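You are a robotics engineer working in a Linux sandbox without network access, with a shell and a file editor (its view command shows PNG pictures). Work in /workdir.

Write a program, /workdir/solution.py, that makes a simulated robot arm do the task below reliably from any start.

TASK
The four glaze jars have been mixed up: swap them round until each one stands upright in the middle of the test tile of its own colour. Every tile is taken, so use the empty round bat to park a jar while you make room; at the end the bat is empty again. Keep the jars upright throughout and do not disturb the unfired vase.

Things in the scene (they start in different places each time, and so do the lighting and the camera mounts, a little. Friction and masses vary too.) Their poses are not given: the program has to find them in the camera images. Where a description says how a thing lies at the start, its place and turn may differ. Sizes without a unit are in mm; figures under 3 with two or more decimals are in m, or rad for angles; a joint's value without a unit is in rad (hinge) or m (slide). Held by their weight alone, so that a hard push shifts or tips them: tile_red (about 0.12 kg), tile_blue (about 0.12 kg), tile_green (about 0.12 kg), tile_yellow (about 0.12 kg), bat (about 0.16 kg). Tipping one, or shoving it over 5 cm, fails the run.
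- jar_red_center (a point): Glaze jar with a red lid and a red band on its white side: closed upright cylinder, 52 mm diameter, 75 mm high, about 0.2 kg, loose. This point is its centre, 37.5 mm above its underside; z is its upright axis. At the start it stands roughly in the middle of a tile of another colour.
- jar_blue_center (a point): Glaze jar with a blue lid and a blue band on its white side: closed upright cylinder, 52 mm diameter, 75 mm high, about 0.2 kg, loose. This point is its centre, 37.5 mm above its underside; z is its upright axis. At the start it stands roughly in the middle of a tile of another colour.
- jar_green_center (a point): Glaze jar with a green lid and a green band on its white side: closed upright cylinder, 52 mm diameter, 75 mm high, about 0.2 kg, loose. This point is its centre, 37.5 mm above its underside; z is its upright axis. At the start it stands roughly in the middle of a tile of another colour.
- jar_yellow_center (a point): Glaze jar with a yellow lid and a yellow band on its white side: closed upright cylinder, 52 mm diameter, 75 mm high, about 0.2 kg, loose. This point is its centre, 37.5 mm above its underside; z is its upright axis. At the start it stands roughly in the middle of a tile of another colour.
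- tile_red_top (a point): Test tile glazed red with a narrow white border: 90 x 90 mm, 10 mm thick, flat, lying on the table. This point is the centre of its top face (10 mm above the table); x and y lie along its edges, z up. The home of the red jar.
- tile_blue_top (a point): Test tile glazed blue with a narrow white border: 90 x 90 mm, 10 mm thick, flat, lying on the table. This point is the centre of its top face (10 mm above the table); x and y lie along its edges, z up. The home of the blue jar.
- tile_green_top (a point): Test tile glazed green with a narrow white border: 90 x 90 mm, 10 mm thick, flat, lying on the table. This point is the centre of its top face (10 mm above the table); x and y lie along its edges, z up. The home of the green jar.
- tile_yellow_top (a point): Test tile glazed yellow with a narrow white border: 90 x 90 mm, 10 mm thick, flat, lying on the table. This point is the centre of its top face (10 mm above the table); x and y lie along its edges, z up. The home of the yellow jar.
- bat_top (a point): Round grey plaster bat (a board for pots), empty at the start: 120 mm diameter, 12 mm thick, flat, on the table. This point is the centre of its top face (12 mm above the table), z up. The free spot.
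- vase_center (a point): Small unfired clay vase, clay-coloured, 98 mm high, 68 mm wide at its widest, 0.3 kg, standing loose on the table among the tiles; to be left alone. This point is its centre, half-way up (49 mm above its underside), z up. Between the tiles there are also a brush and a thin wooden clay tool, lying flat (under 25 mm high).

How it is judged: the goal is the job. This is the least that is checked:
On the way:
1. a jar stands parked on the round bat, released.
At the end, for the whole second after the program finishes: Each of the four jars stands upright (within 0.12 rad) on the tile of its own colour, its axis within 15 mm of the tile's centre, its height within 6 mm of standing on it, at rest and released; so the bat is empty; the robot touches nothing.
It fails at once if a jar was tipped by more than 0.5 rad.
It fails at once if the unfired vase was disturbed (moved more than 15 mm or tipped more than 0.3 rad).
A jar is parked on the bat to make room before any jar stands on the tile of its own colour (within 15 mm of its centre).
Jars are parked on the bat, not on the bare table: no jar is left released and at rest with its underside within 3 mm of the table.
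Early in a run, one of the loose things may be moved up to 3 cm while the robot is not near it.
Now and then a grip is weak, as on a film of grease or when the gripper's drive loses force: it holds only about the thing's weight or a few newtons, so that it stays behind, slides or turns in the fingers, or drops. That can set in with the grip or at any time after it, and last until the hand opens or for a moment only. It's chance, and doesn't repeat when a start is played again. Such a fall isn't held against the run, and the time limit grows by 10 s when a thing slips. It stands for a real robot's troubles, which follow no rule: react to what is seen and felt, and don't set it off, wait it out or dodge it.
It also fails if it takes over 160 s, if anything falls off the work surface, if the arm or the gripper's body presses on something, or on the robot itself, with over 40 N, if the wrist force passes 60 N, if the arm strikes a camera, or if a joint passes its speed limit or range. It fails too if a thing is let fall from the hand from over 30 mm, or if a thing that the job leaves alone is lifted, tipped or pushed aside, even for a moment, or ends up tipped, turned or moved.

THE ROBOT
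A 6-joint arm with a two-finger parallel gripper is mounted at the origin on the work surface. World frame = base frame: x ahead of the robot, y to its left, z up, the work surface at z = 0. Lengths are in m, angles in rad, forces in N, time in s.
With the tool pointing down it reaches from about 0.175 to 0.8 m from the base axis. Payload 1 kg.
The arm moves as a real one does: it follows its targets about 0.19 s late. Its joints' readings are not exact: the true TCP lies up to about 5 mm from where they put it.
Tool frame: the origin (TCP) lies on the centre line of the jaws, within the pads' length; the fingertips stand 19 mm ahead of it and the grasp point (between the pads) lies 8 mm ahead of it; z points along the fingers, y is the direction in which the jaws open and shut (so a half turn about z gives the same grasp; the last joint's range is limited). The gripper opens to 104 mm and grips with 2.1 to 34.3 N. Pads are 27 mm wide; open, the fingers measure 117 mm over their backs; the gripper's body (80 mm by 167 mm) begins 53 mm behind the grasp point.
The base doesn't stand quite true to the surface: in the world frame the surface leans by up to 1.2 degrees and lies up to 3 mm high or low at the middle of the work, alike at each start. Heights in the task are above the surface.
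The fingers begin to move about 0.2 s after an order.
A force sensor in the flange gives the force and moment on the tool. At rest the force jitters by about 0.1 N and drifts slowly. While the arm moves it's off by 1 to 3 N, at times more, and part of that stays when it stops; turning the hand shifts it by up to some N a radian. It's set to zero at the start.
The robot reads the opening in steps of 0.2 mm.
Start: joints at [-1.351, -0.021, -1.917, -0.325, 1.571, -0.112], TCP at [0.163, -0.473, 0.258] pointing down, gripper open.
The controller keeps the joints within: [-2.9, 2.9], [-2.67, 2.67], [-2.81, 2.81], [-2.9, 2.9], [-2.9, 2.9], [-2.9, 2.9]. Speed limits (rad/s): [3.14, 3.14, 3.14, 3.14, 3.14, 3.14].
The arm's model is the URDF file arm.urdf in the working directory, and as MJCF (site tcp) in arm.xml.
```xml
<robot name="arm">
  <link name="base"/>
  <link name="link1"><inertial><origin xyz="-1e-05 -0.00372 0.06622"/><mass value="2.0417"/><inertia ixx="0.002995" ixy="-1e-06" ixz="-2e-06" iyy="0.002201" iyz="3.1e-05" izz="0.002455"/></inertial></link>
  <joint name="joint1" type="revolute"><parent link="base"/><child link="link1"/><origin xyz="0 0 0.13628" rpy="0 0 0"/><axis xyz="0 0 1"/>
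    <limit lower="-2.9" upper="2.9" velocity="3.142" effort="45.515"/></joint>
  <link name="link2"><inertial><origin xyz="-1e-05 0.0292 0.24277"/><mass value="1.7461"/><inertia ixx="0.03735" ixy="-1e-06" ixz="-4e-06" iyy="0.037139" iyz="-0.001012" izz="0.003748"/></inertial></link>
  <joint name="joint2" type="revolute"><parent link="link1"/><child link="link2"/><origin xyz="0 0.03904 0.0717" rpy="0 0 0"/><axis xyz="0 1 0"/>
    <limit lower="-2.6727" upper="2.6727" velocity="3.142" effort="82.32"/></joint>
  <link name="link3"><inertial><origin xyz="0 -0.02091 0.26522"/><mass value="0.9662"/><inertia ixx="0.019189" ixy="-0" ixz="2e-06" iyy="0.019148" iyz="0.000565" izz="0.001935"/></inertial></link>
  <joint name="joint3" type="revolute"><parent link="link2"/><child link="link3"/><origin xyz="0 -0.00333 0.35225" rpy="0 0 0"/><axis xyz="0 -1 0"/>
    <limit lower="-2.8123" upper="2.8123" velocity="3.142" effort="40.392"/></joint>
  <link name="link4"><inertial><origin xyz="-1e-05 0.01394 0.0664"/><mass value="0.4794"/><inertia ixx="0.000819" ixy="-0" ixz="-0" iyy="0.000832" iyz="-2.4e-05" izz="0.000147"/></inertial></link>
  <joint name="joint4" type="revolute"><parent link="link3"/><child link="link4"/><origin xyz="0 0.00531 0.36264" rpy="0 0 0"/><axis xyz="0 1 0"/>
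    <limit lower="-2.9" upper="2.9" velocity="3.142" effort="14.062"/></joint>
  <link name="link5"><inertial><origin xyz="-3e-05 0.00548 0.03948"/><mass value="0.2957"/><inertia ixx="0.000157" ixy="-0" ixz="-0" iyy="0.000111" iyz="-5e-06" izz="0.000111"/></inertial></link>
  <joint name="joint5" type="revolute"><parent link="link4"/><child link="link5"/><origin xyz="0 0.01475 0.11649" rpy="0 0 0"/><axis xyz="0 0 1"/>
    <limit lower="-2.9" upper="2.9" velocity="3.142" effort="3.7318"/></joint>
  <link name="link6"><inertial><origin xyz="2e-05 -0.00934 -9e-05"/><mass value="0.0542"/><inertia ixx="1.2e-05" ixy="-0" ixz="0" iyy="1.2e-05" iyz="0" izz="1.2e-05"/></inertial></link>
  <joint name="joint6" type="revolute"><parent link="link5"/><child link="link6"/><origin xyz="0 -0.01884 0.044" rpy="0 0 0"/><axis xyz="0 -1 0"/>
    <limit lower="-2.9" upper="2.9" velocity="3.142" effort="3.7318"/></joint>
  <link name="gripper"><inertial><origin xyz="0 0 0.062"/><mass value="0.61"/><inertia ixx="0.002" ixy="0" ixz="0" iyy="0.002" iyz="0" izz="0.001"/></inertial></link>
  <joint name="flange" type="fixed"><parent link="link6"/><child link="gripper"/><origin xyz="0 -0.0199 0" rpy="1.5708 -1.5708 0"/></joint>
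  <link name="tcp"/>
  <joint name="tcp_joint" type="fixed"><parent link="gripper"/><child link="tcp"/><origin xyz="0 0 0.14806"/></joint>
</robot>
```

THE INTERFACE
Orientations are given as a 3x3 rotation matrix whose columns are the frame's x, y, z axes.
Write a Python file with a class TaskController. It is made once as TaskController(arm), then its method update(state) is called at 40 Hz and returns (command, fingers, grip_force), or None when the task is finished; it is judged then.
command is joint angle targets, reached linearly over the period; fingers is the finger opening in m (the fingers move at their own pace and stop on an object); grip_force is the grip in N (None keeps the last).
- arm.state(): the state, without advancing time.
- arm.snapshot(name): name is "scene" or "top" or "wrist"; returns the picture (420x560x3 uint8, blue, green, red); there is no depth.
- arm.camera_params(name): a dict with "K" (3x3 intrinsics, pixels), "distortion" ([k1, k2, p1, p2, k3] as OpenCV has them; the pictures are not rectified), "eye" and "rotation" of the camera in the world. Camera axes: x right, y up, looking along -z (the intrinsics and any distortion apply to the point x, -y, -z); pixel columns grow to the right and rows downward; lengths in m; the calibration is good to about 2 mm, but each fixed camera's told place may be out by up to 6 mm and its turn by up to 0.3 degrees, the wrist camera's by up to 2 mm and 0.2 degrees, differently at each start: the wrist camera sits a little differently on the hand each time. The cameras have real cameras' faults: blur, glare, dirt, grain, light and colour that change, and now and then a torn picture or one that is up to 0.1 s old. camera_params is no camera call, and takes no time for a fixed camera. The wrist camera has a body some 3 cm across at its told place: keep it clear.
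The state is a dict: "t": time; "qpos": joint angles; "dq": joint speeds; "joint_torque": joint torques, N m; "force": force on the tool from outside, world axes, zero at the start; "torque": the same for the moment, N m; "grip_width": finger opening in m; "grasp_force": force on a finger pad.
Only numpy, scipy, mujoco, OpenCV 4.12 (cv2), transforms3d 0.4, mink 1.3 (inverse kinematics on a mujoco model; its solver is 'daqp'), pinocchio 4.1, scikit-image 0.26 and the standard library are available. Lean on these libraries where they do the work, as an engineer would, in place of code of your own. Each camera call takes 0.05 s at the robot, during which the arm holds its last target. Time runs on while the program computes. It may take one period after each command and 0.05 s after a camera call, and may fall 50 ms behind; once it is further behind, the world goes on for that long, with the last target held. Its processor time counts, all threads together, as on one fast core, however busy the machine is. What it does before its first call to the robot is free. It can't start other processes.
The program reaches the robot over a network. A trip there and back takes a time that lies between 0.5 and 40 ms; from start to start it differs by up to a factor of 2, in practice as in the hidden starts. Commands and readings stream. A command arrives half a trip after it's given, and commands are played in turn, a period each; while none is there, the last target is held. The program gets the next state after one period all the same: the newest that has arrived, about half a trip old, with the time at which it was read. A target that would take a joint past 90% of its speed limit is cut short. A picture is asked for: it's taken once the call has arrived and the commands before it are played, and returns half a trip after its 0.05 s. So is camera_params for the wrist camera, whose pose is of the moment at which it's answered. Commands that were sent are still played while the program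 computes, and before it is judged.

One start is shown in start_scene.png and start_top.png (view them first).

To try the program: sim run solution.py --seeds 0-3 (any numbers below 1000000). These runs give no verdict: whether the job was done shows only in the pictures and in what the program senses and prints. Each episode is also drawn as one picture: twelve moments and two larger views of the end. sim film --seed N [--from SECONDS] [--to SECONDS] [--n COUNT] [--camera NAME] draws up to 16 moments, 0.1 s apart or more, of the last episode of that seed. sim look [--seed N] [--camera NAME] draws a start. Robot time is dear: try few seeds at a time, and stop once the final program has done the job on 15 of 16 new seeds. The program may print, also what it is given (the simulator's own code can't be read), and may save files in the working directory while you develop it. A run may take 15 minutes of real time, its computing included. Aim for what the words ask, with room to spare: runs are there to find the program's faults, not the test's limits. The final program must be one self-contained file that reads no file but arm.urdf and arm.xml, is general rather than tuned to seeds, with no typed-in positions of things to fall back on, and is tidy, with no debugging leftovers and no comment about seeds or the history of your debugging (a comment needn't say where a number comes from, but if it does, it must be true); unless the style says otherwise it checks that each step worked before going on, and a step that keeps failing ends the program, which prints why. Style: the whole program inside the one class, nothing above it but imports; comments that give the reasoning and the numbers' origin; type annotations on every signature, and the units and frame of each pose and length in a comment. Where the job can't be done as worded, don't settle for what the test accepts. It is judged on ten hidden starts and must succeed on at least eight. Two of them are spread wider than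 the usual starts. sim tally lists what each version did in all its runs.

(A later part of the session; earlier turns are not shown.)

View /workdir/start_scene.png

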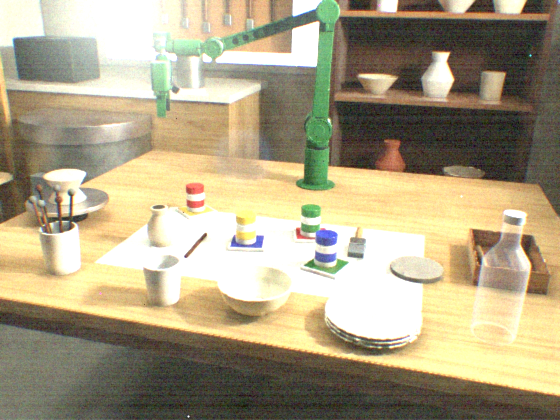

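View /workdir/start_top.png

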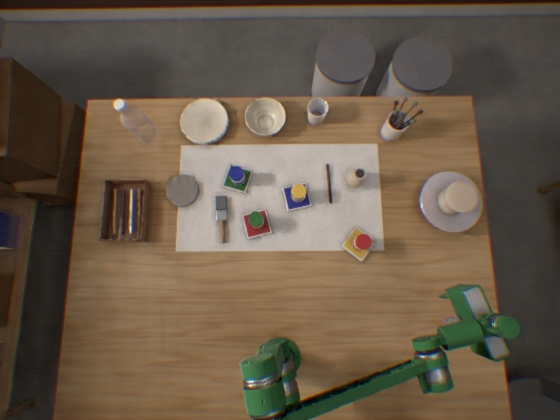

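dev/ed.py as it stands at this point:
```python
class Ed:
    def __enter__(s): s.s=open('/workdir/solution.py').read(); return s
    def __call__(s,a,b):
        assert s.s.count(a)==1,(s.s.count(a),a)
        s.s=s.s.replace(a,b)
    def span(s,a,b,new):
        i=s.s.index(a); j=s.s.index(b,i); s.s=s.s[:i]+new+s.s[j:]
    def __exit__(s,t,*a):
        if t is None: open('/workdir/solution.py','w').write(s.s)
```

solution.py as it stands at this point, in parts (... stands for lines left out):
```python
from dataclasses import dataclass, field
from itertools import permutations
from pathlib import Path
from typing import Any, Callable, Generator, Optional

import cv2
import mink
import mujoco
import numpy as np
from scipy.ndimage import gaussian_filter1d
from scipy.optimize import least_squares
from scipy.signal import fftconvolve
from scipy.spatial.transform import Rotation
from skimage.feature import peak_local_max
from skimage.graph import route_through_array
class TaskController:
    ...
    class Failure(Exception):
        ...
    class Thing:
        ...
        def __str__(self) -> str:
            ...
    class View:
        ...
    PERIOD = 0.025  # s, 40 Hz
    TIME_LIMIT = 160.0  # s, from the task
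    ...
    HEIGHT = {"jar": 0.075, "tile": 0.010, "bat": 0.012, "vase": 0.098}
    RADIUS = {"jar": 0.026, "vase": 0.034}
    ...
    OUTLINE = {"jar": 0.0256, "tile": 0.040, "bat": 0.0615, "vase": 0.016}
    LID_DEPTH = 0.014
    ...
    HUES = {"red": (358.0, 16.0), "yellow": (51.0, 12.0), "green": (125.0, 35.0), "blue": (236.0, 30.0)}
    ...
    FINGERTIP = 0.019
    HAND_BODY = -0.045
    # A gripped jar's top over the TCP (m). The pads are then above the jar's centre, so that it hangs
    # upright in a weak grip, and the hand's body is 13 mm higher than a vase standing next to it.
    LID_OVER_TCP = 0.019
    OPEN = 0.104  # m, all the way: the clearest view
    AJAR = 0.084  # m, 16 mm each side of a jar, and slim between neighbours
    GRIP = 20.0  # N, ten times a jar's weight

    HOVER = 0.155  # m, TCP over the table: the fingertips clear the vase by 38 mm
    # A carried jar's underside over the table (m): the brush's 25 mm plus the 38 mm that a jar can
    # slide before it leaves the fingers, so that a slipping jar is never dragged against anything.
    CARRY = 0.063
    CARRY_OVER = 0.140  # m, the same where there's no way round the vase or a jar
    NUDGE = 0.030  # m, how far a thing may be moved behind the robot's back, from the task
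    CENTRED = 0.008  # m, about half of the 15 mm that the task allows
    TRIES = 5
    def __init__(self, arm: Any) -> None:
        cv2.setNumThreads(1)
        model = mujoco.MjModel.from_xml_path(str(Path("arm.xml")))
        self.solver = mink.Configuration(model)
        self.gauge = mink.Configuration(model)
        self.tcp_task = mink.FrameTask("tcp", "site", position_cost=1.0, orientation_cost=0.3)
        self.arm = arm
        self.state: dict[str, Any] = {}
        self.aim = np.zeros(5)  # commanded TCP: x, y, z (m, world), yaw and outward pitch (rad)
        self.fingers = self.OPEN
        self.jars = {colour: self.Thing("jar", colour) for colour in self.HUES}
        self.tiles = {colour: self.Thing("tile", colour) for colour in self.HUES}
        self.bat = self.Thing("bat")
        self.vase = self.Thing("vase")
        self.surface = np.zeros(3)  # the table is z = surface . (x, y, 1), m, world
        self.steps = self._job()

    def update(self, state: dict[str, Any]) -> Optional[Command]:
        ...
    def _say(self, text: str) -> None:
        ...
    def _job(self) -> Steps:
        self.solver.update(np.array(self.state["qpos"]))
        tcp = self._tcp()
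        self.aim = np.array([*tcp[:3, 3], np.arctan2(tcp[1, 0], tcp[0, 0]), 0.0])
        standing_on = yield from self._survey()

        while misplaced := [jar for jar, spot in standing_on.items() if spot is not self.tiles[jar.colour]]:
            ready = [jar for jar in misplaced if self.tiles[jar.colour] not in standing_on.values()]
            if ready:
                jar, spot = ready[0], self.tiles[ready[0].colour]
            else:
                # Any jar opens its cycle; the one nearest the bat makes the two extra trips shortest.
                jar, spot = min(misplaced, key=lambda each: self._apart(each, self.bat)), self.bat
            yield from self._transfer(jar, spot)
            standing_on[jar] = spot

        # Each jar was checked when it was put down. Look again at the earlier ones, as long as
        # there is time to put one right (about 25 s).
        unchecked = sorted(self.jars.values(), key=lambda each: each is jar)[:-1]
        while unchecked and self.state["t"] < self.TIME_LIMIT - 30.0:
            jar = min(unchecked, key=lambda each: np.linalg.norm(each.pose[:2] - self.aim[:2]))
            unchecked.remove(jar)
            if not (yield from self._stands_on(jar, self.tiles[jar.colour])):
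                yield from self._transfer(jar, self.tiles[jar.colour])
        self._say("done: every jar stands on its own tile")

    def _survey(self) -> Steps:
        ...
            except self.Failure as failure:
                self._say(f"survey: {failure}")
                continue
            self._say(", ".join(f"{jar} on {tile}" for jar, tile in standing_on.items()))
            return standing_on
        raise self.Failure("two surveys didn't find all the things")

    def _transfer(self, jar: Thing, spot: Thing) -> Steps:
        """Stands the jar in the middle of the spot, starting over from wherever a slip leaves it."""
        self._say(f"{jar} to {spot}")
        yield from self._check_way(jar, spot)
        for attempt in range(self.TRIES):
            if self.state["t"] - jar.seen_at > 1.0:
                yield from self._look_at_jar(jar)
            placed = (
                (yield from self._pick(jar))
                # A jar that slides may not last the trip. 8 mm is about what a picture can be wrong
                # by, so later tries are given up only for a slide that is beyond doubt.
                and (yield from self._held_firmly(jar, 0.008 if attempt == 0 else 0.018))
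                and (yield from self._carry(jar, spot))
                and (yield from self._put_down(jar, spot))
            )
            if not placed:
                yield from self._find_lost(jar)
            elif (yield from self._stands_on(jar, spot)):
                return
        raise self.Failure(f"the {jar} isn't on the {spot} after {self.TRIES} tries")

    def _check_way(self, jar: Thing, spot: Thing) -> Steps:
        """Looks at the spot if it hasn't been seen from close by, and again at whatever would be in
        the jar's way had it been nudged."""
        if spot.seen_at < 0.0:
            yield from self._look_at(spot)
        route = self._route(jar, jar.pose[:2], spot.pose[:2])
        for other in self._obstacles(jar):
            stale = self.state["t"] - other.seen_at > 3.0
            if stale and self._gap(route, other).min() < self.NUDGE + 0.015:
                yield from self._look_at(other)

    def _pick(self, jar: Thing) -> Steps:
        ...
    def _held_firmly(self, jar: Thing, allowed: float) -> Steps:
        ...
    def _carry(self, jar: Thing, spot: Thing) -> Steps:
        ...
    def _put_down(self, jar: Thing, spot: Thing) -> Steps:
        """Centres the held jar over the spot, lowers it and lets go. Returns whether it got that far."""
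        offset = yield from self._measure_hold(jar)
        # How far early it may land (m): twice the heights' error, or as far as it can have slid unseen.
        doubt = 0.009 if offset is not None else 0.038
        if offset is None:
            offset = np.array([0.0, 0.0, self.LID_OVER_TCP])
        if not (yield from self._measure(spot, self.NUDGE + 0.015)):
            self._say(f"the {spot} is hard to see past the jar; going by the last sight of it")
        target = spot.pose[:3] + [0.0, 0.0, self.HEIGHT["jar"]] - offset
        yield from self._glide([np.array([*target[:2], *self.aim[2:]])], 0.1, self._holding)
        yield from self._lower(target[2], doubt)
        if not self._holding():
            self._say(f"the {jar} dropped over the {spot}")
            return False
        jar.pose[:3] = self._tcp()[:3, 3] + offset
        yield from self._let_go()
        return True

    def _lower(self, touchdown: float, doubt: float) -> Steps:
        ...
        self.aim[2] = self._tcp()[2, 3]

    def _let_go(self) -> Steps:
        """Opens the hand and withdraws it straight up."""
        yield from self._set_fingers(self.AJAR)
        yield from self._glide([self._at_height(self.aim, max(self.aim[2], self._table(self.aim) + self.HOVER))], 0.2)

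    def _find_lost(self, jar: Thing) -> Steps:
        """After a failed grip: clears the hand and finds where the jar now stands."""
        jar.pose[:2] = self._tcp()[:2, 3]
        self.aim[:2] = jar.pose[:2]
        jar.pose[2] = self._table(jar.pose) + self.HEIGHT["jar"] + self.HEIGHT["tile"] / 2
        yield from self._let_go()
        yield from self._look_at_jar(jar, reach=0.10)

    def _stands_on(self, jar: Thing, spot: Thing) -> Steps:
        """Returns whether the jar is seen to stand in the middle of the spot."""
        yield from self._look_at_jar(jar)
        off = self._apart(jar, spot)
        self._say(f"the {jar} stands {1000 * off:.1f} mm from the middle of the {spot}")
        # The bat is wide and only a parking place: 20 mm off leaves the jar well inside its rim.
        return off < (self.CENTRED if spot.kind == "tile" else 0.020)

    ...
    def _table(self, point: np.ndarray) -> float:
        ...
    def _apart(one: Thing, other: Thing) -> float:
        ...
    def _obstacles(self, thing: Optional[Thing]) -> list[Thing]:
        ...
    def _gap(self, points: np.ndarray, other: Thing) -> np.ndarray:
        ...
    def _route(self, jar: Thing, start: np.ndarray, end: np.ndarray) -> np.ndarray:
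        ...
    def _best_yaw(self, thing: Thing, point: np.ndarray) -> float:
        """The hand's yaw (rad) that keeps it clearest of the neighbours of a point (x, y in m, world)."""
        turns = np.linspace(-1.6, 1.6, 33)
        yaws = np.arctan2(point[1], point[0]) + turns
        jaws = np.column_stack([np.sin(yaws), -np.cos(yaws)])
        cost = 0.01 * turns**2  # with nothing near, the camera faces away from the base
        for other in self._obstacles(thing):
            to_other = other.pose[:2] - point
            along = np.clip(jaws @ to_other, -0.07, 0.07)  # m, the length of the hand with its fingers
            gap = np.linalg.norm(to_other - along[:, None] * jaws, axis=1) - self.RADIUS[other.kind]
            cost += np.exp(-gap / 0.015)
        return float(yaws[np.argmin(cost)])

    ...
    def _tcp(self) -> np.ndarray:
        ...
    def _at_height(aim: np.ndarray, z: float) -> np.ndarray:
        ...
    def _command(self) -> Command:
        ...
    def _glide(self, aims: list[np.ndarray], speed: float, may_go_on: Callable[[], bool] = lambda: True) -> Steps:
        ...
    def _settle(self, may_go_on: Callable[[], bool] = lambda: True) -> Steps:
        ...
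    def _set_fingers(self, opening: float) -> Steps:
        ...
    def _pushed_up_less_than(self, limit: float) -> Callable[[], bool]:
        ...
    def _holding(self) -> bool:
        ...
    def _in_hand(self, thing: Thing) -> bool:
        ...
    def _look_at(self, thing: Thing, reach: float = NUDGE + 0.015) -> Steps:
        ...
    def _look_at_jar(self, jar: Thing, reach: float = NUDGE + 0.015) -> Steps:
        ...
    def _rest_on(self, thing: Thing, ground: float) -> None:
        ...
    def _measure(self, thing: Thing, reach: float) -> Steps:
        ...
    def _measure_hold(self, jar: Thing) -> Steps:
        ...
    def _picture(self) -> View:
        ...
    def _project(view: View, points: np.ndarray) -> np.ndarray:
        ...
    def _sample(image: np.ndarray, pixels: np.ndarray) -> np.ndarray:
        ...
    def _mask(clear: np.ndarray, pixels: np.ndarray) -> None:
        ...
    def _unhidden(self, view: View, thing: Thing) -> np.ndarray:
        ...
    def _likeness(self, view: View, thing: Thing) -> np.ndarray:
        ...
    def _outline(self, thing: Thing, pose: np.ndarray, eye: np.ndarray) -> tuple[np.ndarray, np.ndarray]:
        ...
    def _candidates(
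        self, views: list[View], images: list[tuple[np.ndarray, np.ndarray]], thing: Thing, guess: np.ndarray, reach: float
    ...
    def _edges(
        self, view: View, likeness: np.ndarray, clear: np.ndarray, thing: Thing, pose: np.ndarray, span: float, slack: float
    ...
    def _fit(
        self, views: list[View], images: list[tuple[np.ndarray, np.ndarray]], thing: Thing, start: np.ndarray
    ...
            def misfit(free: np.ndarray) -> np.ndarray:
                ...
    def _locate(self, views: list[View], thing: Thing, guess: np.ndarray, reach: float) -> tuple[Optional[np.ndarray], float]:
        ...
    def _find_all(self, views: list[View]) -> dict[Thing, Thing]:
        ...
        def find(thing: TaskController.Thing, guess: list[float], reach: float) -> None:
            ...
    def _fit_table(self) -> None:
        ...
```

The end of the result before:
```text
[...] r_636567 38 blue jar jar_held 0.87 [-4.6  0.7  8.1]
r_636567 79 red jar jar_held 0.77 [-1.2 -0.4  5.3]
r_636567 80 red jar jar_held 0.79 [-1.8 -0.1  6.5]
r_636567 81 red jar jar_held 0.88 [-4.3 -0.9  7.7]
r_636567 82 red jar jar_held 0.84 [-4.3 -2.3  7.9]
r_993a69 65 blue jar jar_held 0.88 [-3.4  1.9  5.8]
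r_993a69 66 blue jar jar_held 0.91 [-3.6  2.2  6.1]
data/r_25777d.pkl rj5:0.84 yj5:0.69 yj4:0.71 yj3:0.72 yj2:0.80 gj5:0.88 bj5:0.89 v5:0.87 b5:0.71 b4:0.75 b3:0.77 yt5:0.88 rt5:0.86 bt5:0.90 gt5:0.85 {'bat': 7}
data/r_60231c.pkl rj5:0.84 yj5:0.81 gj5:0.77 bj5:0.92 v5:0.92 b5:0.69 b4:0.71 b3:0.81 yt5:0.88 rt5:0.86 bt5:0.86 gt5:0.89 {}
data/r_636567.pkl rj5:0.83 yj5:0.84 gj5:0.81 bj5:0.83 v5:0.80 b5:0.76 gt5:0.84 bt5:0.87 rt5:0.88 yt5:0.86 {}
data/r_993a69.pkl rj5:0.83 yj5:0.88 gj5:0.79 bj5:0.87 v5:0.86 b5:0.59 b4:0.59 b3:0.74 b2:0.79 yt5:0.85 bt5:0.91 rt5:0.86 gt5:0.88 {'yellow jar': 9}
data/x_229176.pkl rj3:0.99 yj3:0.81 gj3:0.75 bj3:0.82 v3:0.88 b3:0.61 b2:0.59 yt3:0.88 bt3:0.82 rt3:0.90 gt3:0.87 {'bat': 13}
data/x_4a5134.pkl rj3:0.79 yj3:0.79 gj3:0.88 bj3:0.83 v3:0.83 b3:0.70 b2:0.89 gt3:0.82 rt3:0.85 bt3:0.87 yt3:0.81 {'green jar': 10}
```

```bash
cd /workdir/dev;  python3 - <<'E'
from ed import Ed
with Ed() as r:
    r("""                yield from self._find_lost(jar)
            elif (yield from self._stands_on(jar, spot)):
                return
""","""                # It is somewhere below the hand; a falling jar may have gone on for some cm.
                jar.pose[:2] = self._tcp()[:2, 3]
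                jar.pose[2] = self._table(jar.pose) + self.HEIGHT["jar"] + self.HEIGHT["tile"] / 2
                yield from self._let_go()
            if (yield from self._stands_on(jar, spot, self.SEARCH if placed else 0.10)):
                return
""")
    r.span("    def _find_lost","    def _stands_on","")
    r('''spot: Thing) -> Steps:
        """Returns whether the jar is seen to stand in the middle of the spot."""
        yield from self._look_at_jar(jar)''','''spot: Thing, reach: float = SEARCH) -> Steps:
        """Returns whether the jar, sought within reach (m), is seen to stand in the middle of the spot."""
        yield from self._look_at_jar(jar, reach)''')
    r.s=r.s.replace("self.NUDGE + 0.015","self.SEARCH").replace("NUDGE + 0.015","SEARCH")
    r("    CENTRED =","    SEARCH = NUDGE + 0.015  # m, how far from its last place a thing may be: a nudge and the survey's error\n    CENTRED =")
    r("sorted(self.jars.values(), key=lambda each: each is jar)[:-1]","sorted(self.jars.values(), key=lambda each: each.seen_at)[:-1]")
    r("cost = 0.01 * turns**2  # with nothing near, the camera faces away from the base","cost = 0.025 * turns**2  # unturned, the hand has its narrow side to the clutter beyond the work")
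    r("-0.07, 0.07)  # m, the length of the hand with its fingers","-0.06, 0.06)  # m, half the length of the open fingers")
    r('str(Path("arm.xml"))','"arm.xml"')
    r("from pathlib import Path\n","")
    r("    GRIP = 20.0","    GRIP = 20.0")
E
cd ..; cat solution.py; awk 'length>120{print FILENAME": "FNR" "length}' solution.py
```

```text
from dataclasses import dataclass, field
from itertools import permutations
from typing import Any, Callable, Generator, Optional

import cv2
import mink
import mujoco
import numpy as np
from scipy.ndimage import gaussian_filter1d
from scipy.optimize import least_squares
from scipy.signal import fftconvolve
from scipy.spatial.transform import Rotation
from skimage.feature import peak_local_max
from skimage.graph import route_through_array


class TaskController:
    """Swaps four glaze jars onto the tiles of their own colours, by way of the bat.

    Everything is found with the wrist camera, by fitting known outlines to edges: first from
    high up, then again from close by just before it is used. A jar in the hand and the spot it
    goes to are measured with the same camera, so the errors of its mount and of the joint
    readings largely cancel. Jars are carried low and round the other things, so that one that
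    drops out of a weak grip lands upright and can be picked up again.

    Units are m, rad, N and s, and positions are in the world frame, unless a comment says
    otherwise. The steps are generators that yield one command per control period.
    """

    Command = tuple[np.ndarray, float, float]  # joint targets rad, finger opening m, grip N
    Steps = Generator[Command, None, Any]

    class Failure(Exception):
        """A step has kept failing; the message says which."""

    @dataclass(eq=False)
    class Thing:
        kind: str  # "jar", "tile", "bat" or "vase"
        colour: str = ""
        # Centre of the top face (x, y, z in m, world), then for a tile its turn about z (rad), and
        # for a jar how far down the lid its colour is seen to reach (m).
        pose: np.ndarray = field(default_factory=lambda: np.full(4, np.nan))
        seen_at: float = -np.inf  # s, when it was last measured from close by

        def __str__(self) -> str:
            return f"{self.colour} {self.kind}".strip()

    @dataclass
    class View:
        image: np.ndarray  # rectified, white-balanced BGR, 0..1
        hsv: np.ndarray  # hue in degrees, saturation and value 0..1
        white: float  # the value of white things in full light
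        projection: np.ndarray  # 3x4, world (m) to pixels
        eye: np.ndarray  # m, world
        past_housing: np.ndarray  # 1 where the hand's housing isn't in the way
        clear: np.ndarray  # 1 where the fingers aren't either

    PERIOD = 0.025  # s, 40 Hz
    TIME_LIMIT = 160.0  # s, from the task

    # Sizes in m, from the task. HEIGHT is that of the top face over what the thing stands on.
    HEIGHT = {"jar": 0.075, "tile": 0.010, "bat": 0.012, "vase": 0.098}
    RADIUS = {"jar": 0.026, "vase": 0.034}
    # Radius or half side (m) of the outline that is fitted: the lid, the tile's coloured square,
    # the bat with its dark side, the vase's mouth. These and LID_DEPTH are measured in pictures.
    OUTLINE = {"jar": 0.0256, "tile": 0.040, "bat": 0.0615, "vase": 0.016}
    LID_DEPTH = 0.014
    # Hue and tolerance in degrees, read from pictures. Yellow is tight: the wood's hue is near 32.
    HUES = {"red": (358.0, 16.0), "yellow": (51.0, 12.0), "green": (125.0, 35.0), "blue": (236.0, 30.0)}

    # The hand: m along the tool's z from the TCP, from the task.
    FINGERTIP = 0.019
    HAND_BODY = -0.045
    # A gripped jar's top over the TCP (m). The pads are then above the jar's centre, so that it hangs
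    # upright in a weak grip, and the hand's body is 13 mm higher than a vase standing next to it.
    LID_OVER_TCP = 0.019
    OPEN = 0.104  # m, all the way: the clearest view
    AJAR = 0.084  # m, 16 mm each side of a jar, and slim between neighbours
    GRIP = 20.0  # N, ten times a jar's weight

    HOVER = 0.155  # m, TCP over the table: the fingertips clear the vase by 38 mm
    # A carried jar's underside over the table (m): the brush's 25 mm plus the 38 mm that a jar can
    # slide before it leaves the fingers, so that a slipping jar is never dragged against anything.
    CARRY = 0.063
    CARRY_OVER = 0.140  # m, the same where there's no way round the vase or a jar
    NUDGE = 0.030  # m, how far a thing may be moved behind the robot's back, from the task
    SEARCH = NUDGE + 0.015  # m, how far from its last place a thing may be: a nudge and the survey's error
    CENTRED = 0.008  # m, about half of the 15 mm that the task allows
    TRIES = 5

    def __init__(self, arm: Any) -> None:
        cv2.setNumThreads(1)
        model = mujoco.MjModel.from_xml_path("arm.xml")
        self.solver = mink.Configuration(model)
        self.gauge = mink.Configuration(model)
        self.tcp_task = mink.FrameTask("tcp", "site", position_cost=1.0, orientation_cost=0.3)
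        self.arm = arm
        self.state: dict[str, Any] = {}
        self.aim = np.zeros(5)  # commanded TCP: x, y, z (m, world), yaw and outward pitch (rad)
        self.fingers = self.OPEN
        self.jars = {colour: self.Thing("jar", colour) for colour in self.HUES}
        self.tiles = {colour: self.Thing("tile", colour) for colour in self.HUES}
        self.bat = self.Thing("bat")
        self.vase = self.Thing("vase")
        self.surface = np.zeros(3)  # the table is z = surface . (x, y, 1), m, world
        self.steps = self._job()

    def update(self, state: dict[str, Any]) -> Optional[Command]:
        self.state = state
        try:
            return next(self.steps, None)
        except self.Failure as failure:
            self._say(f"giving up: {failure}")
            return None

    def _say(self, text: str) -> None:
        print(f"{self.state['t']:6.1f} s  {text}")

    # ------------------------------------------------------------------ the job

    def _job(self) -> Steps:
        self.solver.update(np.array(self.state["qpos"]))
        tcp = self._tcp()
        self.aim = np.array([*tcp[:3, 3], np.arctan2(tcp[1, 0], tcp[0, 0]), 0.0])
        standing_on = yield from self._survey()

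        while misplaced := [jar for jar, spot in standing_on.items() if spot is not self.tiles[jar.colour]]:
            ready = [jar for jar in misplaced if self.tiles[jar.colour] not in standing_on.values()]
            if ready:
                jar, spot = ready[0], self.tiles[ready[0].colour]
            else:
                # Any jar opens its cycle; the one nearest the bat makes the two extra trips shortest.
                jar, spot = min(misplaced, key=lambda each: self._apart(each, self.bat)), self.bat
            yield from self._transfer(jar, spot)
            standing_on[jar] = spot

        # Each jar was checked when it was put down. Look again at the earlier ones, as long as
        # there is time to put one right (about 25 s).
        unchecked = sorted(self.jars.values(), key=lambda each: each.seen_at)[:-1]
        while unchecked and self.state["t"] < self.TIME_LIMIT - 30.0:
            jar = min(unchecked, key=lambda each: np.linalg.norm(each.pose[:2] - self.aim[:2]))
            unchecked.remove(jar)
            if not (yield from self._stands_on(jar, self.tiles[jar.colour])):
                yield from self._transfer(jar, self.tiles[jar.colour])
        self._say("done: every jar stands on its own tile")

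    def _survey(self) -> Steps:
        """Finds every thing from high up. Returns the tile that each jar stands on."""
        # TCP x, y, z (m, world), chosen so that two or more views cover each part of the reach ahead
        # of the robot: that gives heights by parallax and gets round the fingers and dirt on the lens.
        sweeps = (
            ((0.33, -0.24, 0.48), (0.48, -0.12, 0.48), (0.33, 0.0, 0.48), (0.48, 0.12, 0.48), (0.33, 0.24, 0.48)),
            ((0.50, 0.26, 0.43), (0.30, 0.13, 0.43), (0.52, 0.0, 0.43), (0.30, -0.13, 0.43), (0.50, -0.26, 0.43)),
        )
        for sweep in sweeps:
            views = []
            for position in sweep:
                # Pitched by the camera's own 0.3 rad, so that the camera looks straight down.
                yield from self._glide([np.array([*position, 0.0, 0.3])], speed=0.5)
                yield from self._settle()
                views.append(self._picture())
            try:
                standing_on = self._find_all(views)
            except self.Failure as failure:
                self._say(f"survey: {failure}")
                continue
            self._say(", ".join(f"{jar} on {tile}" for jar, tile in standing_on.items()))
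            return standing_on
        raise self.Failure("two surveys didn't find all the things")

    def _transfer(self, jar: Thing, spot: Thing) -> Steps:
        """Stands the jar in the middle of the spot, starting over from wherever a slip leaves it."""
        self._say(f"{jar} to {spot}")
        yield from self._check_way(jar, spot)
        for attempt in range(self.TRIES):
            if self.state["t"] - jar.seen_at > 1.0:
                yield from self._look_at_jar(jar)
            placed = (
                (yield from self._pick(jar))
                # A jar that slides may not last the trip. 8 mm is about what a picture can be wrong
                # by, so later tries are given up only for a slide that is beyond doubt.
                and (yield from self._held_firmly(jar, 0.008 if attempt == 0 else 0.018))
                and (yield from self._carry(jar, spot))
                and (yield from self._put_down(jar, spot))
            )
            if not placed:
                # It is somewhere below the hand; a falling jar may have gone on for some cm.
                jar.pose[:2] = self._tcp()[:2, 3]
                jar.pose[2] = self._table(jar.pose) + self.HEIGHT["jar"] + self.HEIGHT["tile"] / 2
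                yield from self._let_go()
            if (yield from self._stands_on(jar, spot, self.SEARCH if placed else 0.10)):
                return
        raise self.Failure(f"the {jar} isn't on the {spot} after {self.TRIES} tries")

    def _check_way(self, jar: Thing, spot: Thing) -> Steps:
        """Looks at the spot if it hasn't been seen from close by, and again at whatever would be in
        the jar's way had it been nudged."""
        if spot.seen_at < 0.0:
            yield from self._look_at(spot)
        route = self._route(jar, jar.pose[:2], spot.pose[:2])
        for other in self._obstacles(jar):
            stale = self.state["t"] - other.seen_at > 3.0
            if stale and self._gap(route, other).min() < self.SEARCH:
                yield from self._look_at(other)

    def _pick(self, jar: Thing) -> Steps:
        """Grips the jar and lifts it. Returns whether it is held."""
        self.fingers = self.AJAR
        grasp = np.array([*jar.pose[:2], jar.pose[2] - self.LID_OVER_TCP, self._best_yaw(jar, jar.pose[:2]), 0.0])
        yield from self._glide([self._at_height(grasp, self.aim[2])], speed=0.2)
        # 15 N is well over the sensor's error in motion and well under the 40 N limit.
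        unhindered = self._pushed_up_less_than(15.0)
        if not ((yield from self._glide([grasp], 0.12, unhindered)) and (yield from self._settle(unhindered))):
            self._say(f"the hand met something on the way down to the {jar}")
            return False

        yield from self._set_fingers(0.0)
        if not self._holding():
            self._say(f"the fingers missed the {jar}")
            return False
        lifted = self._at_height(grasp, self._table(grasp) + self.CARRY + self.HEIGHT["jar"] - self.LID_OVER_TCP)
        yield from self._glide([lifted], 0.1, self._holding)
        yield from self._settle()
        if not self._holding():
            self._say(f"the {jar} stayed behind")
        return self._holding()

    def _held_firmly(self, jar: Thing, allowed: float) -> Steps:
        """Returns whether the jar just lifted has slid less than allowed (m); if not, sets it back."""
        touchdown = jar.pose[2] - self.LID_OVER_TCP
        offset = yield from self._measure_hold(jar)
        slid = 0.0 if offset is None else self.LID_OVER_TCP - offset[2]
        if slid > allowed:
            self._say(f"the {jar} has slid {1000 * slid:.0f} mm in the fingers")
            yield from self._lower(touchdown + slid, 0.009)
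        return slid <= allowed

    def _carry(self, jar: Thing, spot: Thing) -> Steps:
        """Takes the held jar to above the spot. Returns whether it is still held."""
        route = self._route(jar, self.aim[:2], spot.pose[:2])
        # Under 10 mm of air is no way through; a neighbour at either end is allowed for.
        blocked = any(
            (gap := self._gap(route, other)).min() < min(0.010, gap[0] - 0.003, gap[-1] - 0.003)
            for other in self._obstacles(jar)
        )
        underside = self.CARRY_OVER if blocked else self.CARRY
        hang = self.HEIGHT["jar"] - self.LID_OVER_TCP  # m, underside to TCP
        yaws = np.linspace(self.aim[3], self._best_yaw(jar, spot.pose[:2]), len(route))
        path = [np.array([*xy, self._table(xy) + underside + hang, yaw, 0.0]) for xy, yaw in zip(route, yaws)]
        # A jar that lands at about 0.5 m/s or more has the energy to topple; stay well under that.
        yield from self._glide(path, 0.2, self._holding)
        yield from self._settle(self._holding)
        if not self._holding():
            self._say(f"the {jar} dropped on the way")
        return self._holding()

    def _put_down(self, jar: Thing, spot: Thing) -> Steps:
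        """Centres the held jar over the spot, lowers it and lets go. Returns whether it got that far."""
        offset = yield from self._measure_hold(jar)
        # How far early it may land (m): twice the heights' error, or as far as it can have slid unseen.
        doubt = 0.009 if offset is not None else 0.038
        if offset is None:
            offset = np.array([0.0, 0.0, self.LID_OVER_TCP])
        if not (yield from self._measure(spot, self.SEARCH)):
            self._say(f"the {spot} is hard to see past the jar; going by the last sight of it")
        target = spot.pose[:3] + [0.0, 0.0, self.HEIGHT["jar"]] - offset
        yield from self._glide([np.array([*target[:2], *self.aim[2:]])], 0.1, self._holding)
        yield from self._lower(target[2], doubt)
        if not self._holding():
            self._say(f"the {jar} dropped over the {spot}")
            return False
        jar.pose[:3] = self._tcp()[:3, 3] + offset
        yield from self._let_go()
        return True

    def _lower(self, touchdown: float, doubt: float) -> Steps:
        """Lowers the held jar until it is felt to stand. It should do so with the TCP at
        z = touchdown (m, world), and may do so as much as doubt (m) earlier."""
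        approach = self._at_height(self.aim, min(touchdown + doubt, self.aim[2]))
        # 8 N stands out from the sensor's error in motion.
        free = self._pushed_up_less_than(8.0)
        in_air = lambda: self._holding() and free()
        if (yield from self._glide([approach], 0.07, in_air)) and (yield from self._settle(in_air)):
            # The sensor's offset changes with every move, so take it anew and then creep. At 3 N
< truncated lines 285-540 >
...._mask(mask, self._project(view, np.array(corners) @ tcp[:3, :3].T + tcp[:3, 3]))
        # A margin of 4 pixels for the error of the camera's mount.
        view.past_housing, view.clear = (cv2.erode(mask, np.ones((9, 9), np.uint8), borderValue=0) for mask in (view.past_housing, view.clear))
        return view

    # ------------------------------------------------------------------ reading pictures

    @staticmethod
    def _project(view: View, points: np.ndarray) -> np.ndarray:
        """Pixels (column, row) of points (m, world)."""
        rays = points @ view.projection[:, :3].T + view.projection[:, 3]
        return rays[..., :2] / np.maximum(rays[..., 2:], 0.005)

    @staticmethod
    def _sample(image: np.ndarray, pixels: np.ndarray) -> np.ndarray:
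        """The image's values at a 2-D array of pixels; 0 outside it."""
        return cv2.remap(image, pixels.astype(np.float32), None, cv2.INTER_LINEAR)

    @staticmethod
    def _mask(clear: np.ndarray, pixels: np.ndarray) -> None:
        """Marks the convex hull of the pixels as hidden."""
        cv2.fillConvexPoly(clear, cv2.convexHull(np.clip(pixels, -4000, 4000).astype(np.int32)), 0)

    def _unhidden(self, view: View, thing: Thing) -> np.ndarray:
        """1 where neither the hand nor, for a flat thing, a tall one is in the way."""
        # A held jar's lid is nearer to the camera than the fingers are.
        clear = (view.past_housing if self._in_hand(thing) else view.clear).copy()
        if thing.kind in ("tile", "bat"):
            angles = np.linspace(0.0, 2 * np.pi, 24, endpoint=False)
            ring = np.column_stack([np.cos(angles), np.sin(angles), np.zeros(24)])
            for other in self._obstacles(None):
                top = other.pose[:3] + (self.RADIUS[other.kind] + 0.002) * ring
                self._mask(clear, self._project(view, np.vstack([top, top - [0.0, 0.0, self.HEIGHT[other.kind]]])))
        return clear.astype(np.float32)

    def _likeness(self, view: View, thing: Thing) -> np.ndarray:
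        """An image that is higher inside the thing's outline than just outside, by about 0.5."""
        hue, saturation, value = cv2.split(view.hsv)
        if thing.colour:
            centre, tolerance = self.HUES[thing.colour]
            away = np.abs(hue - centre)
            return saturation * np.exp(-((np.minimum(away, 360.0 - away) / tolerance) ** 2))
        darkness = np.log(view.white / value)
        if thing.kind == "vase":  # a dark mouth in a pale rim
            return 0.5 * darkness
        # The bat is darker than the sheet and greyer than the wood, whose saturation is 0.35 or more.
        return np.clip(darkness, 0.0, 0.7) * np.clip((0.32 - saturation) / 0.12, 0.0, 1.0)

    def _outline(self, thing: Thing, pose: np.ndarray, eye: np.ndarray) -> tuple[np.ndarray, np.ndarray]:
        """64 points (m, world) round the thing's outline as seen from eye, and their outward normals."""
        size = self.OUTLINE[thing.kind]
        angles = np.linspace(0.0, 2 * np.pi, 64, endpoint=False)
        if thing.kind == "tile":
            angles = pose[3] + np.repeat(angles[::16], 16)
        normals = np.column_stack([np.cos(angles), np.sin(angles), np.zeros(64)])
        points = pose[:3] + size * normals
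        if thing.kind == "tile":
            along = np.tile(np.linspace(-0.88, 0.88, 16), 4)  # stops short of the blurred corners
            points += size * along[:, None] * np.cross([0.0, 0.0, 1.0], normals)
        if thing.kind == "jar":  # where the lid's side faces the camera, the outline runs lower
            points[((eye - points) * normals).sum(axis=1) > 0.0, 2] -= pose[3]
        return points, normals

    def _candidates(
        self, views: list[View], images: list[tuple[np.ndarray, np.ndarray]], thing: Thing, guess: np.ndarray, reach: float
    ) -> list[np.ndarray]:
        """The likeliest poses (m, rad, world) within reach (m) of the guess, by template matching."""
        cell = 0.002  # m, the map's resolution
        band = 0.004  # m either side of the outline, left out as unsure
        rim = int((1.42 * self.OUTLINE[thing.kind] + 0.02) / cell)
        half = int(reach / cell) + rim
        corner = guess[:2] - half * cell
        to_world = np.array([[0, cell, corner[0]], [cell, 0, corner[1]], [0, 0, guess[2]], [0, 0, 1]])
        size, flags = (2 * half + 1,) * 2, cv2.INTER_LINEAR | cv2.WARP_INVERSE_MAP
        maps = [
            cv2.warpPerspective(cv2.merge([clear, clear * like, clear * like**2]), view.projection @ to_world, size, flags=flags)
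            for view, (like, clear) in zip(views, images)
        ]
        # The direction of view shapes a lid's outline; where it varies, take the one from above.
        eye = views[0].eye if len(views) == 1 and reach < 0.2 else guess[:3] + [0.0, 0.0, 1.0]
        moments = sum(maps)
        variants = [guess[3]]
        if np.isnan(guess[3]):  # a tile seen for the first time may lie at any turn
            variants = list(np.arange(10) * np.pi / 20)
        if thing.kind == "jar" and reach < 0.2:  # a lid's glossy side may show its colour or mirror another
            variants = [self.LID_DEPTH, 0.0]
        enough = 0.2 if len(views) == 1 else 0.7  # of one view's worth of the thing
        found = []
        for variant in variants:
            points, normals = self._outline(thing, np.array([*guess[:3], variant]), eye)
            points = eye + (points - eye) * (eye[2] - guess[2]) / (eye[2] - points[:, 2:])
            inner, outer = (np.round((points + shift * normals - guess[:3])[:, 1::-1] / cell).astype(np.int32) + rim for shift in (-band, band))
            kernels = np.zeros((2, 2 * rim + 1, 2 * rim + 1), np.float32)
            cv2.fillPoly(kernels[0], [inner], 1.0)
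            cv2.polylines(kernels[1], [outer], True, 1.0)
            inside, outside = (fftconvolve(moments, kernel[::-1, ::-1, None] / kernel.sum(), "same", axes=(0, 1)) for kernel in kernels)
            in_sight = np.minimum(inside[..., 0], outside[..., 0])
            inside, outside = (sums / np.maximum(sums[..., :1], 1e-3) for sums in (inside, outside))
            # The thing is even in colour and stands out from what is round it. Round the bat lies
            # its shadow, as grey as itself, so there the surroundings count for little.
            spread = np.sqrt(np.maximum(inside[..., 2] - inside[..., 1] ** 2, 0.0))
            surroundings = outside[..., 1] * (0.25 if thing.kind == "bat" else 1.0)
            score = (inside[..., 1] - 0.7 * spread - surroundings) * (in_sight > enough)
            for peak in peak_local_max(score, min_distance=4, threshold_abs=0.02, num_peaks=6, exclude_border=rim):
                found.append((score[tuple(peak)], np.array([*(corner + cell * peak), guess[2], variant])))
        found.sort(key=lambda item: -item[0])
        return [pose for score, pose in found[:6] if score > 0.5 * found[0][0]]

    def _edges(
        self, view: View, likeness: np.ndarray, clear: np.ndarray, thing: Thing, pose: np.ndarray, span: float, slack: float
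    ) -> tuple[np.ndarray, np.ndarray, np.ndarray, np.ndarray]:
        """Seeks the edge within span (m) across each outline point. Returns the edges' pixels, the
        outline's normals in the picture over the tolerance, which points are in sight and which of those have an edge."""
        points, normals = self._outline(thing, pose, view.eye)
        pixels = self._project(view, points)
        tangents = self._project(view, points + span * np.cross(normals, [0.0, 0.0, 1.0])) - pixels
        length = np.linalg.norm(tangents, axis=1, keepdims=True) + 1e-9
        across = np.column_stack([tangents[:, 1], -tangents[:, 0]]) / length
        extent = min(np.median(length), 30.0) + 2.5  # pixels
        lines = pixels[:, None] + np.arange(-extent, extent, 0.25)[None, :, None] * across[:, None]
        slope = lambda image: gaussian_filter1d(self._sample(image, lines), 2.5, axis=1, order=1, mode="nearest") / 0.25
        # Likeness tells the right edge from others; the plain gradient says exactly where it lies.
        # The bat's rim is a step up or down, as it borders on the sheet or on its own shadow.
        fall = np.abs(slope(likeness)) if thing.kind == "bat" else np.maximum(-slope(likeness), 0.0)
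        best = np.argmax(fall * np.linalg.norm(slope(view.image), axis=2) ** 2, axis=1)
        rows = np.arange(len(points))
        in_sight = self._sample(clear, lines).min(axis=1) > 0.99
        tolerance = 1.0 + length / span * slack  # pixels
        return lines[rows, best], across / tolerance, in_sight, in_sight & (fall[rows, best] > 0.025)  # above the grain

    def _fit(
        self, views: list[View], images: list[tuple[np.ndarray, np.ndarray]], thing: Thing, start: np.ndarray
    ) -> tuple[np.ndarray, float]:
        """Fits the outline to the edges. Returns the pose (m, rad, world) and the share of the
        outline in sight that has an edge on it."""
        pose = start.copy()
        scales = [0.001, 0.001, 0.003, 0.03][: 4 if thing.kind == "tile" else 3]  # only a tile's turn is fitted
        # How far (m) an edge may be off: more for the bat, whose side blurs its rim, and more among
        # several views, which the joints' errors put out of register.
        slack = 0.001 + 0.001 * (thing.kind == "bat") + 0.0015 * (len(views) > 1)
        for span in (0.005, 0.003, 0.0015):
            edges = [self._edges(view, *image, thing, pose, span, slack) for view, image in zip(views, images)]

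            def misfit(free: np.ndarray) -> np.ndarray:
                """Gaps between outline and edges in tolerances, then a weak pull to the starting height."""
                trial = np.concatenate([free, start[len(free):]])
                parts = [
                    ((self._project(view, self._outline(thing, trial, view.eye)[0]) - pixels) * across).sum(axis=1)[has_edge]
                    for view, (pixels, across, _, has_edge) in zip(views, edges)
                ]
                return np.concatenate([*parts, [(trial[2] - start[2]) / 0.03]])

            if sum(has_edge.sum() for *_, has_edge in edges) < 16:
                return pose, 0.0
            result = least_squares(misfit, pose[: len(scales)], loss="cauchy", f_scale=0.5, x_scale=scales, ftol=1e-3, max_nfev=10)
            pose[: len(scales)] = result.x
        # A full score takes 40% of the outline in sight, or a whole one's worth over several views.
        in_sight = max(sum(sight.sum() for _, _, sight, _ in edges), 26 if len(views) == 1 else 64)
        return pose, float(np.exp(-result.fun[:-1] ** 2).sum() / in_sight)

    def _locate(self, views: list[View], thing: Thing, guess: np.ndarray, reach: float) -> tuple[Optional[np.ndarray], float]:
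        """The thing's pose (m, rad, world) within reach (m) of the guess, or None if it isn't seen,
        and the share of its outline that was found."""
        images = [(self._likeness(view, thing), self._unhidden(view, thing)) for view in views]
        best, best_share = None, 0.58
        if self._in_hand(thing):  # the pads leave it little freedom but to slide out
            slides = np.arange(-0.004, 0.038, 0.008)
            candidates = [np.array([*guess[:2], guess[2] - slid, side]) for slid in slides for side in (self.LID_DEPTH, 0.0)]
        else:
            candidates = self._candidates(views, images, thing, guess, reach)
        for candidate in candidates:
            pose, share = self._fit(views, images, thing, candidate)
            # The table's lean and the joints' errors come to 15 mm or so; the reach ends at 0.8 m.
            plausible = (
                abs(pose[2] - candidate[2]) < 0.025
                and np.abs(pose[:2] - guess[:2]).max() < reach + 0.002
                and np.linalg.norm(pose[:2]) < 0.85
            )
            if plausible and share > best_share:
                best, best_share = pose, share
            if best_share > 0.8 and thing.kind != "jar":  # a lid's two outlines always compete
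                break
        return best, best_share

    def _find_all(self, views: list[View]) -> dict[Thing, Thing]:
        """Locates every thing in the survey's pictures. Returns the tile that each jar stands on."""

        def find(thing: TaskController.Thing, guess: list[float], reach: float) -> None:
            # A thing that was nudged during the survey fits only the pictures taken since.
            best, best_share = None, 0.0
            for first in range(len(views) - 1):
                pose, share = self._locate(views[first:], thing, np.array(guess), reach)
                if pose is not None and share > best_share:
                    best, best_share = pose, share
                if best_share > 0.75:
                    break
            if best is None:
                raise self.Failure(f"the {thing} wasn't found")
            thing.pose = best

        # The search area (m, world) is a square round the middle of the reach ahead of the robot.
        middle, reach = (0.5, 0.0), 0.42
        for jar in self.jars.values():
            find(jar, [*middle, self.HEIGHT["tile"] + self.HEIGHT["jar"], self.LID_DEPTH], reach)
        for thing in (self.vase, self.bat):
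            find(thing, [*middle, self.HEIGHT[thing.kind], 0.0], reach)

        # Each jar has one tile under it: take the pairing that shows the most colour round their feet.
        steps = np.linspace(-0.04, 0.04, 21)
        patch = np.stack(np.meshgrid(steps, steps, [-self.HEIGHT["jar"]]), axis=-1)[:, :, 0]
        shown = {(jar, tile): 0.0 for jar in self.jars.values() for tile in self.tiles.values()}
        for view in views:
            for tile in self.tiles.values():
                image = self._likeness(view, tile) * self._unhidden(view, tile)
                for jar in self.jars.values():
                    shown[jar, tile] += self._sample(image, self._project(view, jar.pose[:3] + patch)).sum()
        pairings = (dict(zip(self.jars.values(), order)) for order in permutations(self.tiles.values()))
        standing_on = max(pairings, key=lambda pairing: sum(shown[pair] for pair in pairing.items()))
        for jar, tile in standing_on.items():
            find(tile, [*jar.pose[:2], jar.pose[2] - self.HEIGHT["jar"], np.nan], self.SEARCH)

        self._fit_table()
        return standing_on

    def _fit_table(self) -> None:
        """Fits a plane to the tiles' undersides, held towards level in case they lie in a row."""
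        feet = np.array([[*tile.pose[:2], 1.0, tile.pose[2] - self.HEIGHT["tile"]] for tile in self.tiles.values()])
        feet = np.vstack([feet, 0.1 * np.eye(2, 4)])
        self.surface = np.linalg.lstsq(feet[:, :3], feet[:, 3], rcond=None)[0]
solution.py: 537 125
solution.py: 542 143
solution.py: 604 123
solution.py: 615 129
solution.py: 631 144
solution.py: 635 136
solution.py: 649 124
solution.py: 652 122
solution.py: 687 125
solution.py: 694 131
solution.py: 700 126
solution.py: 707 125
```

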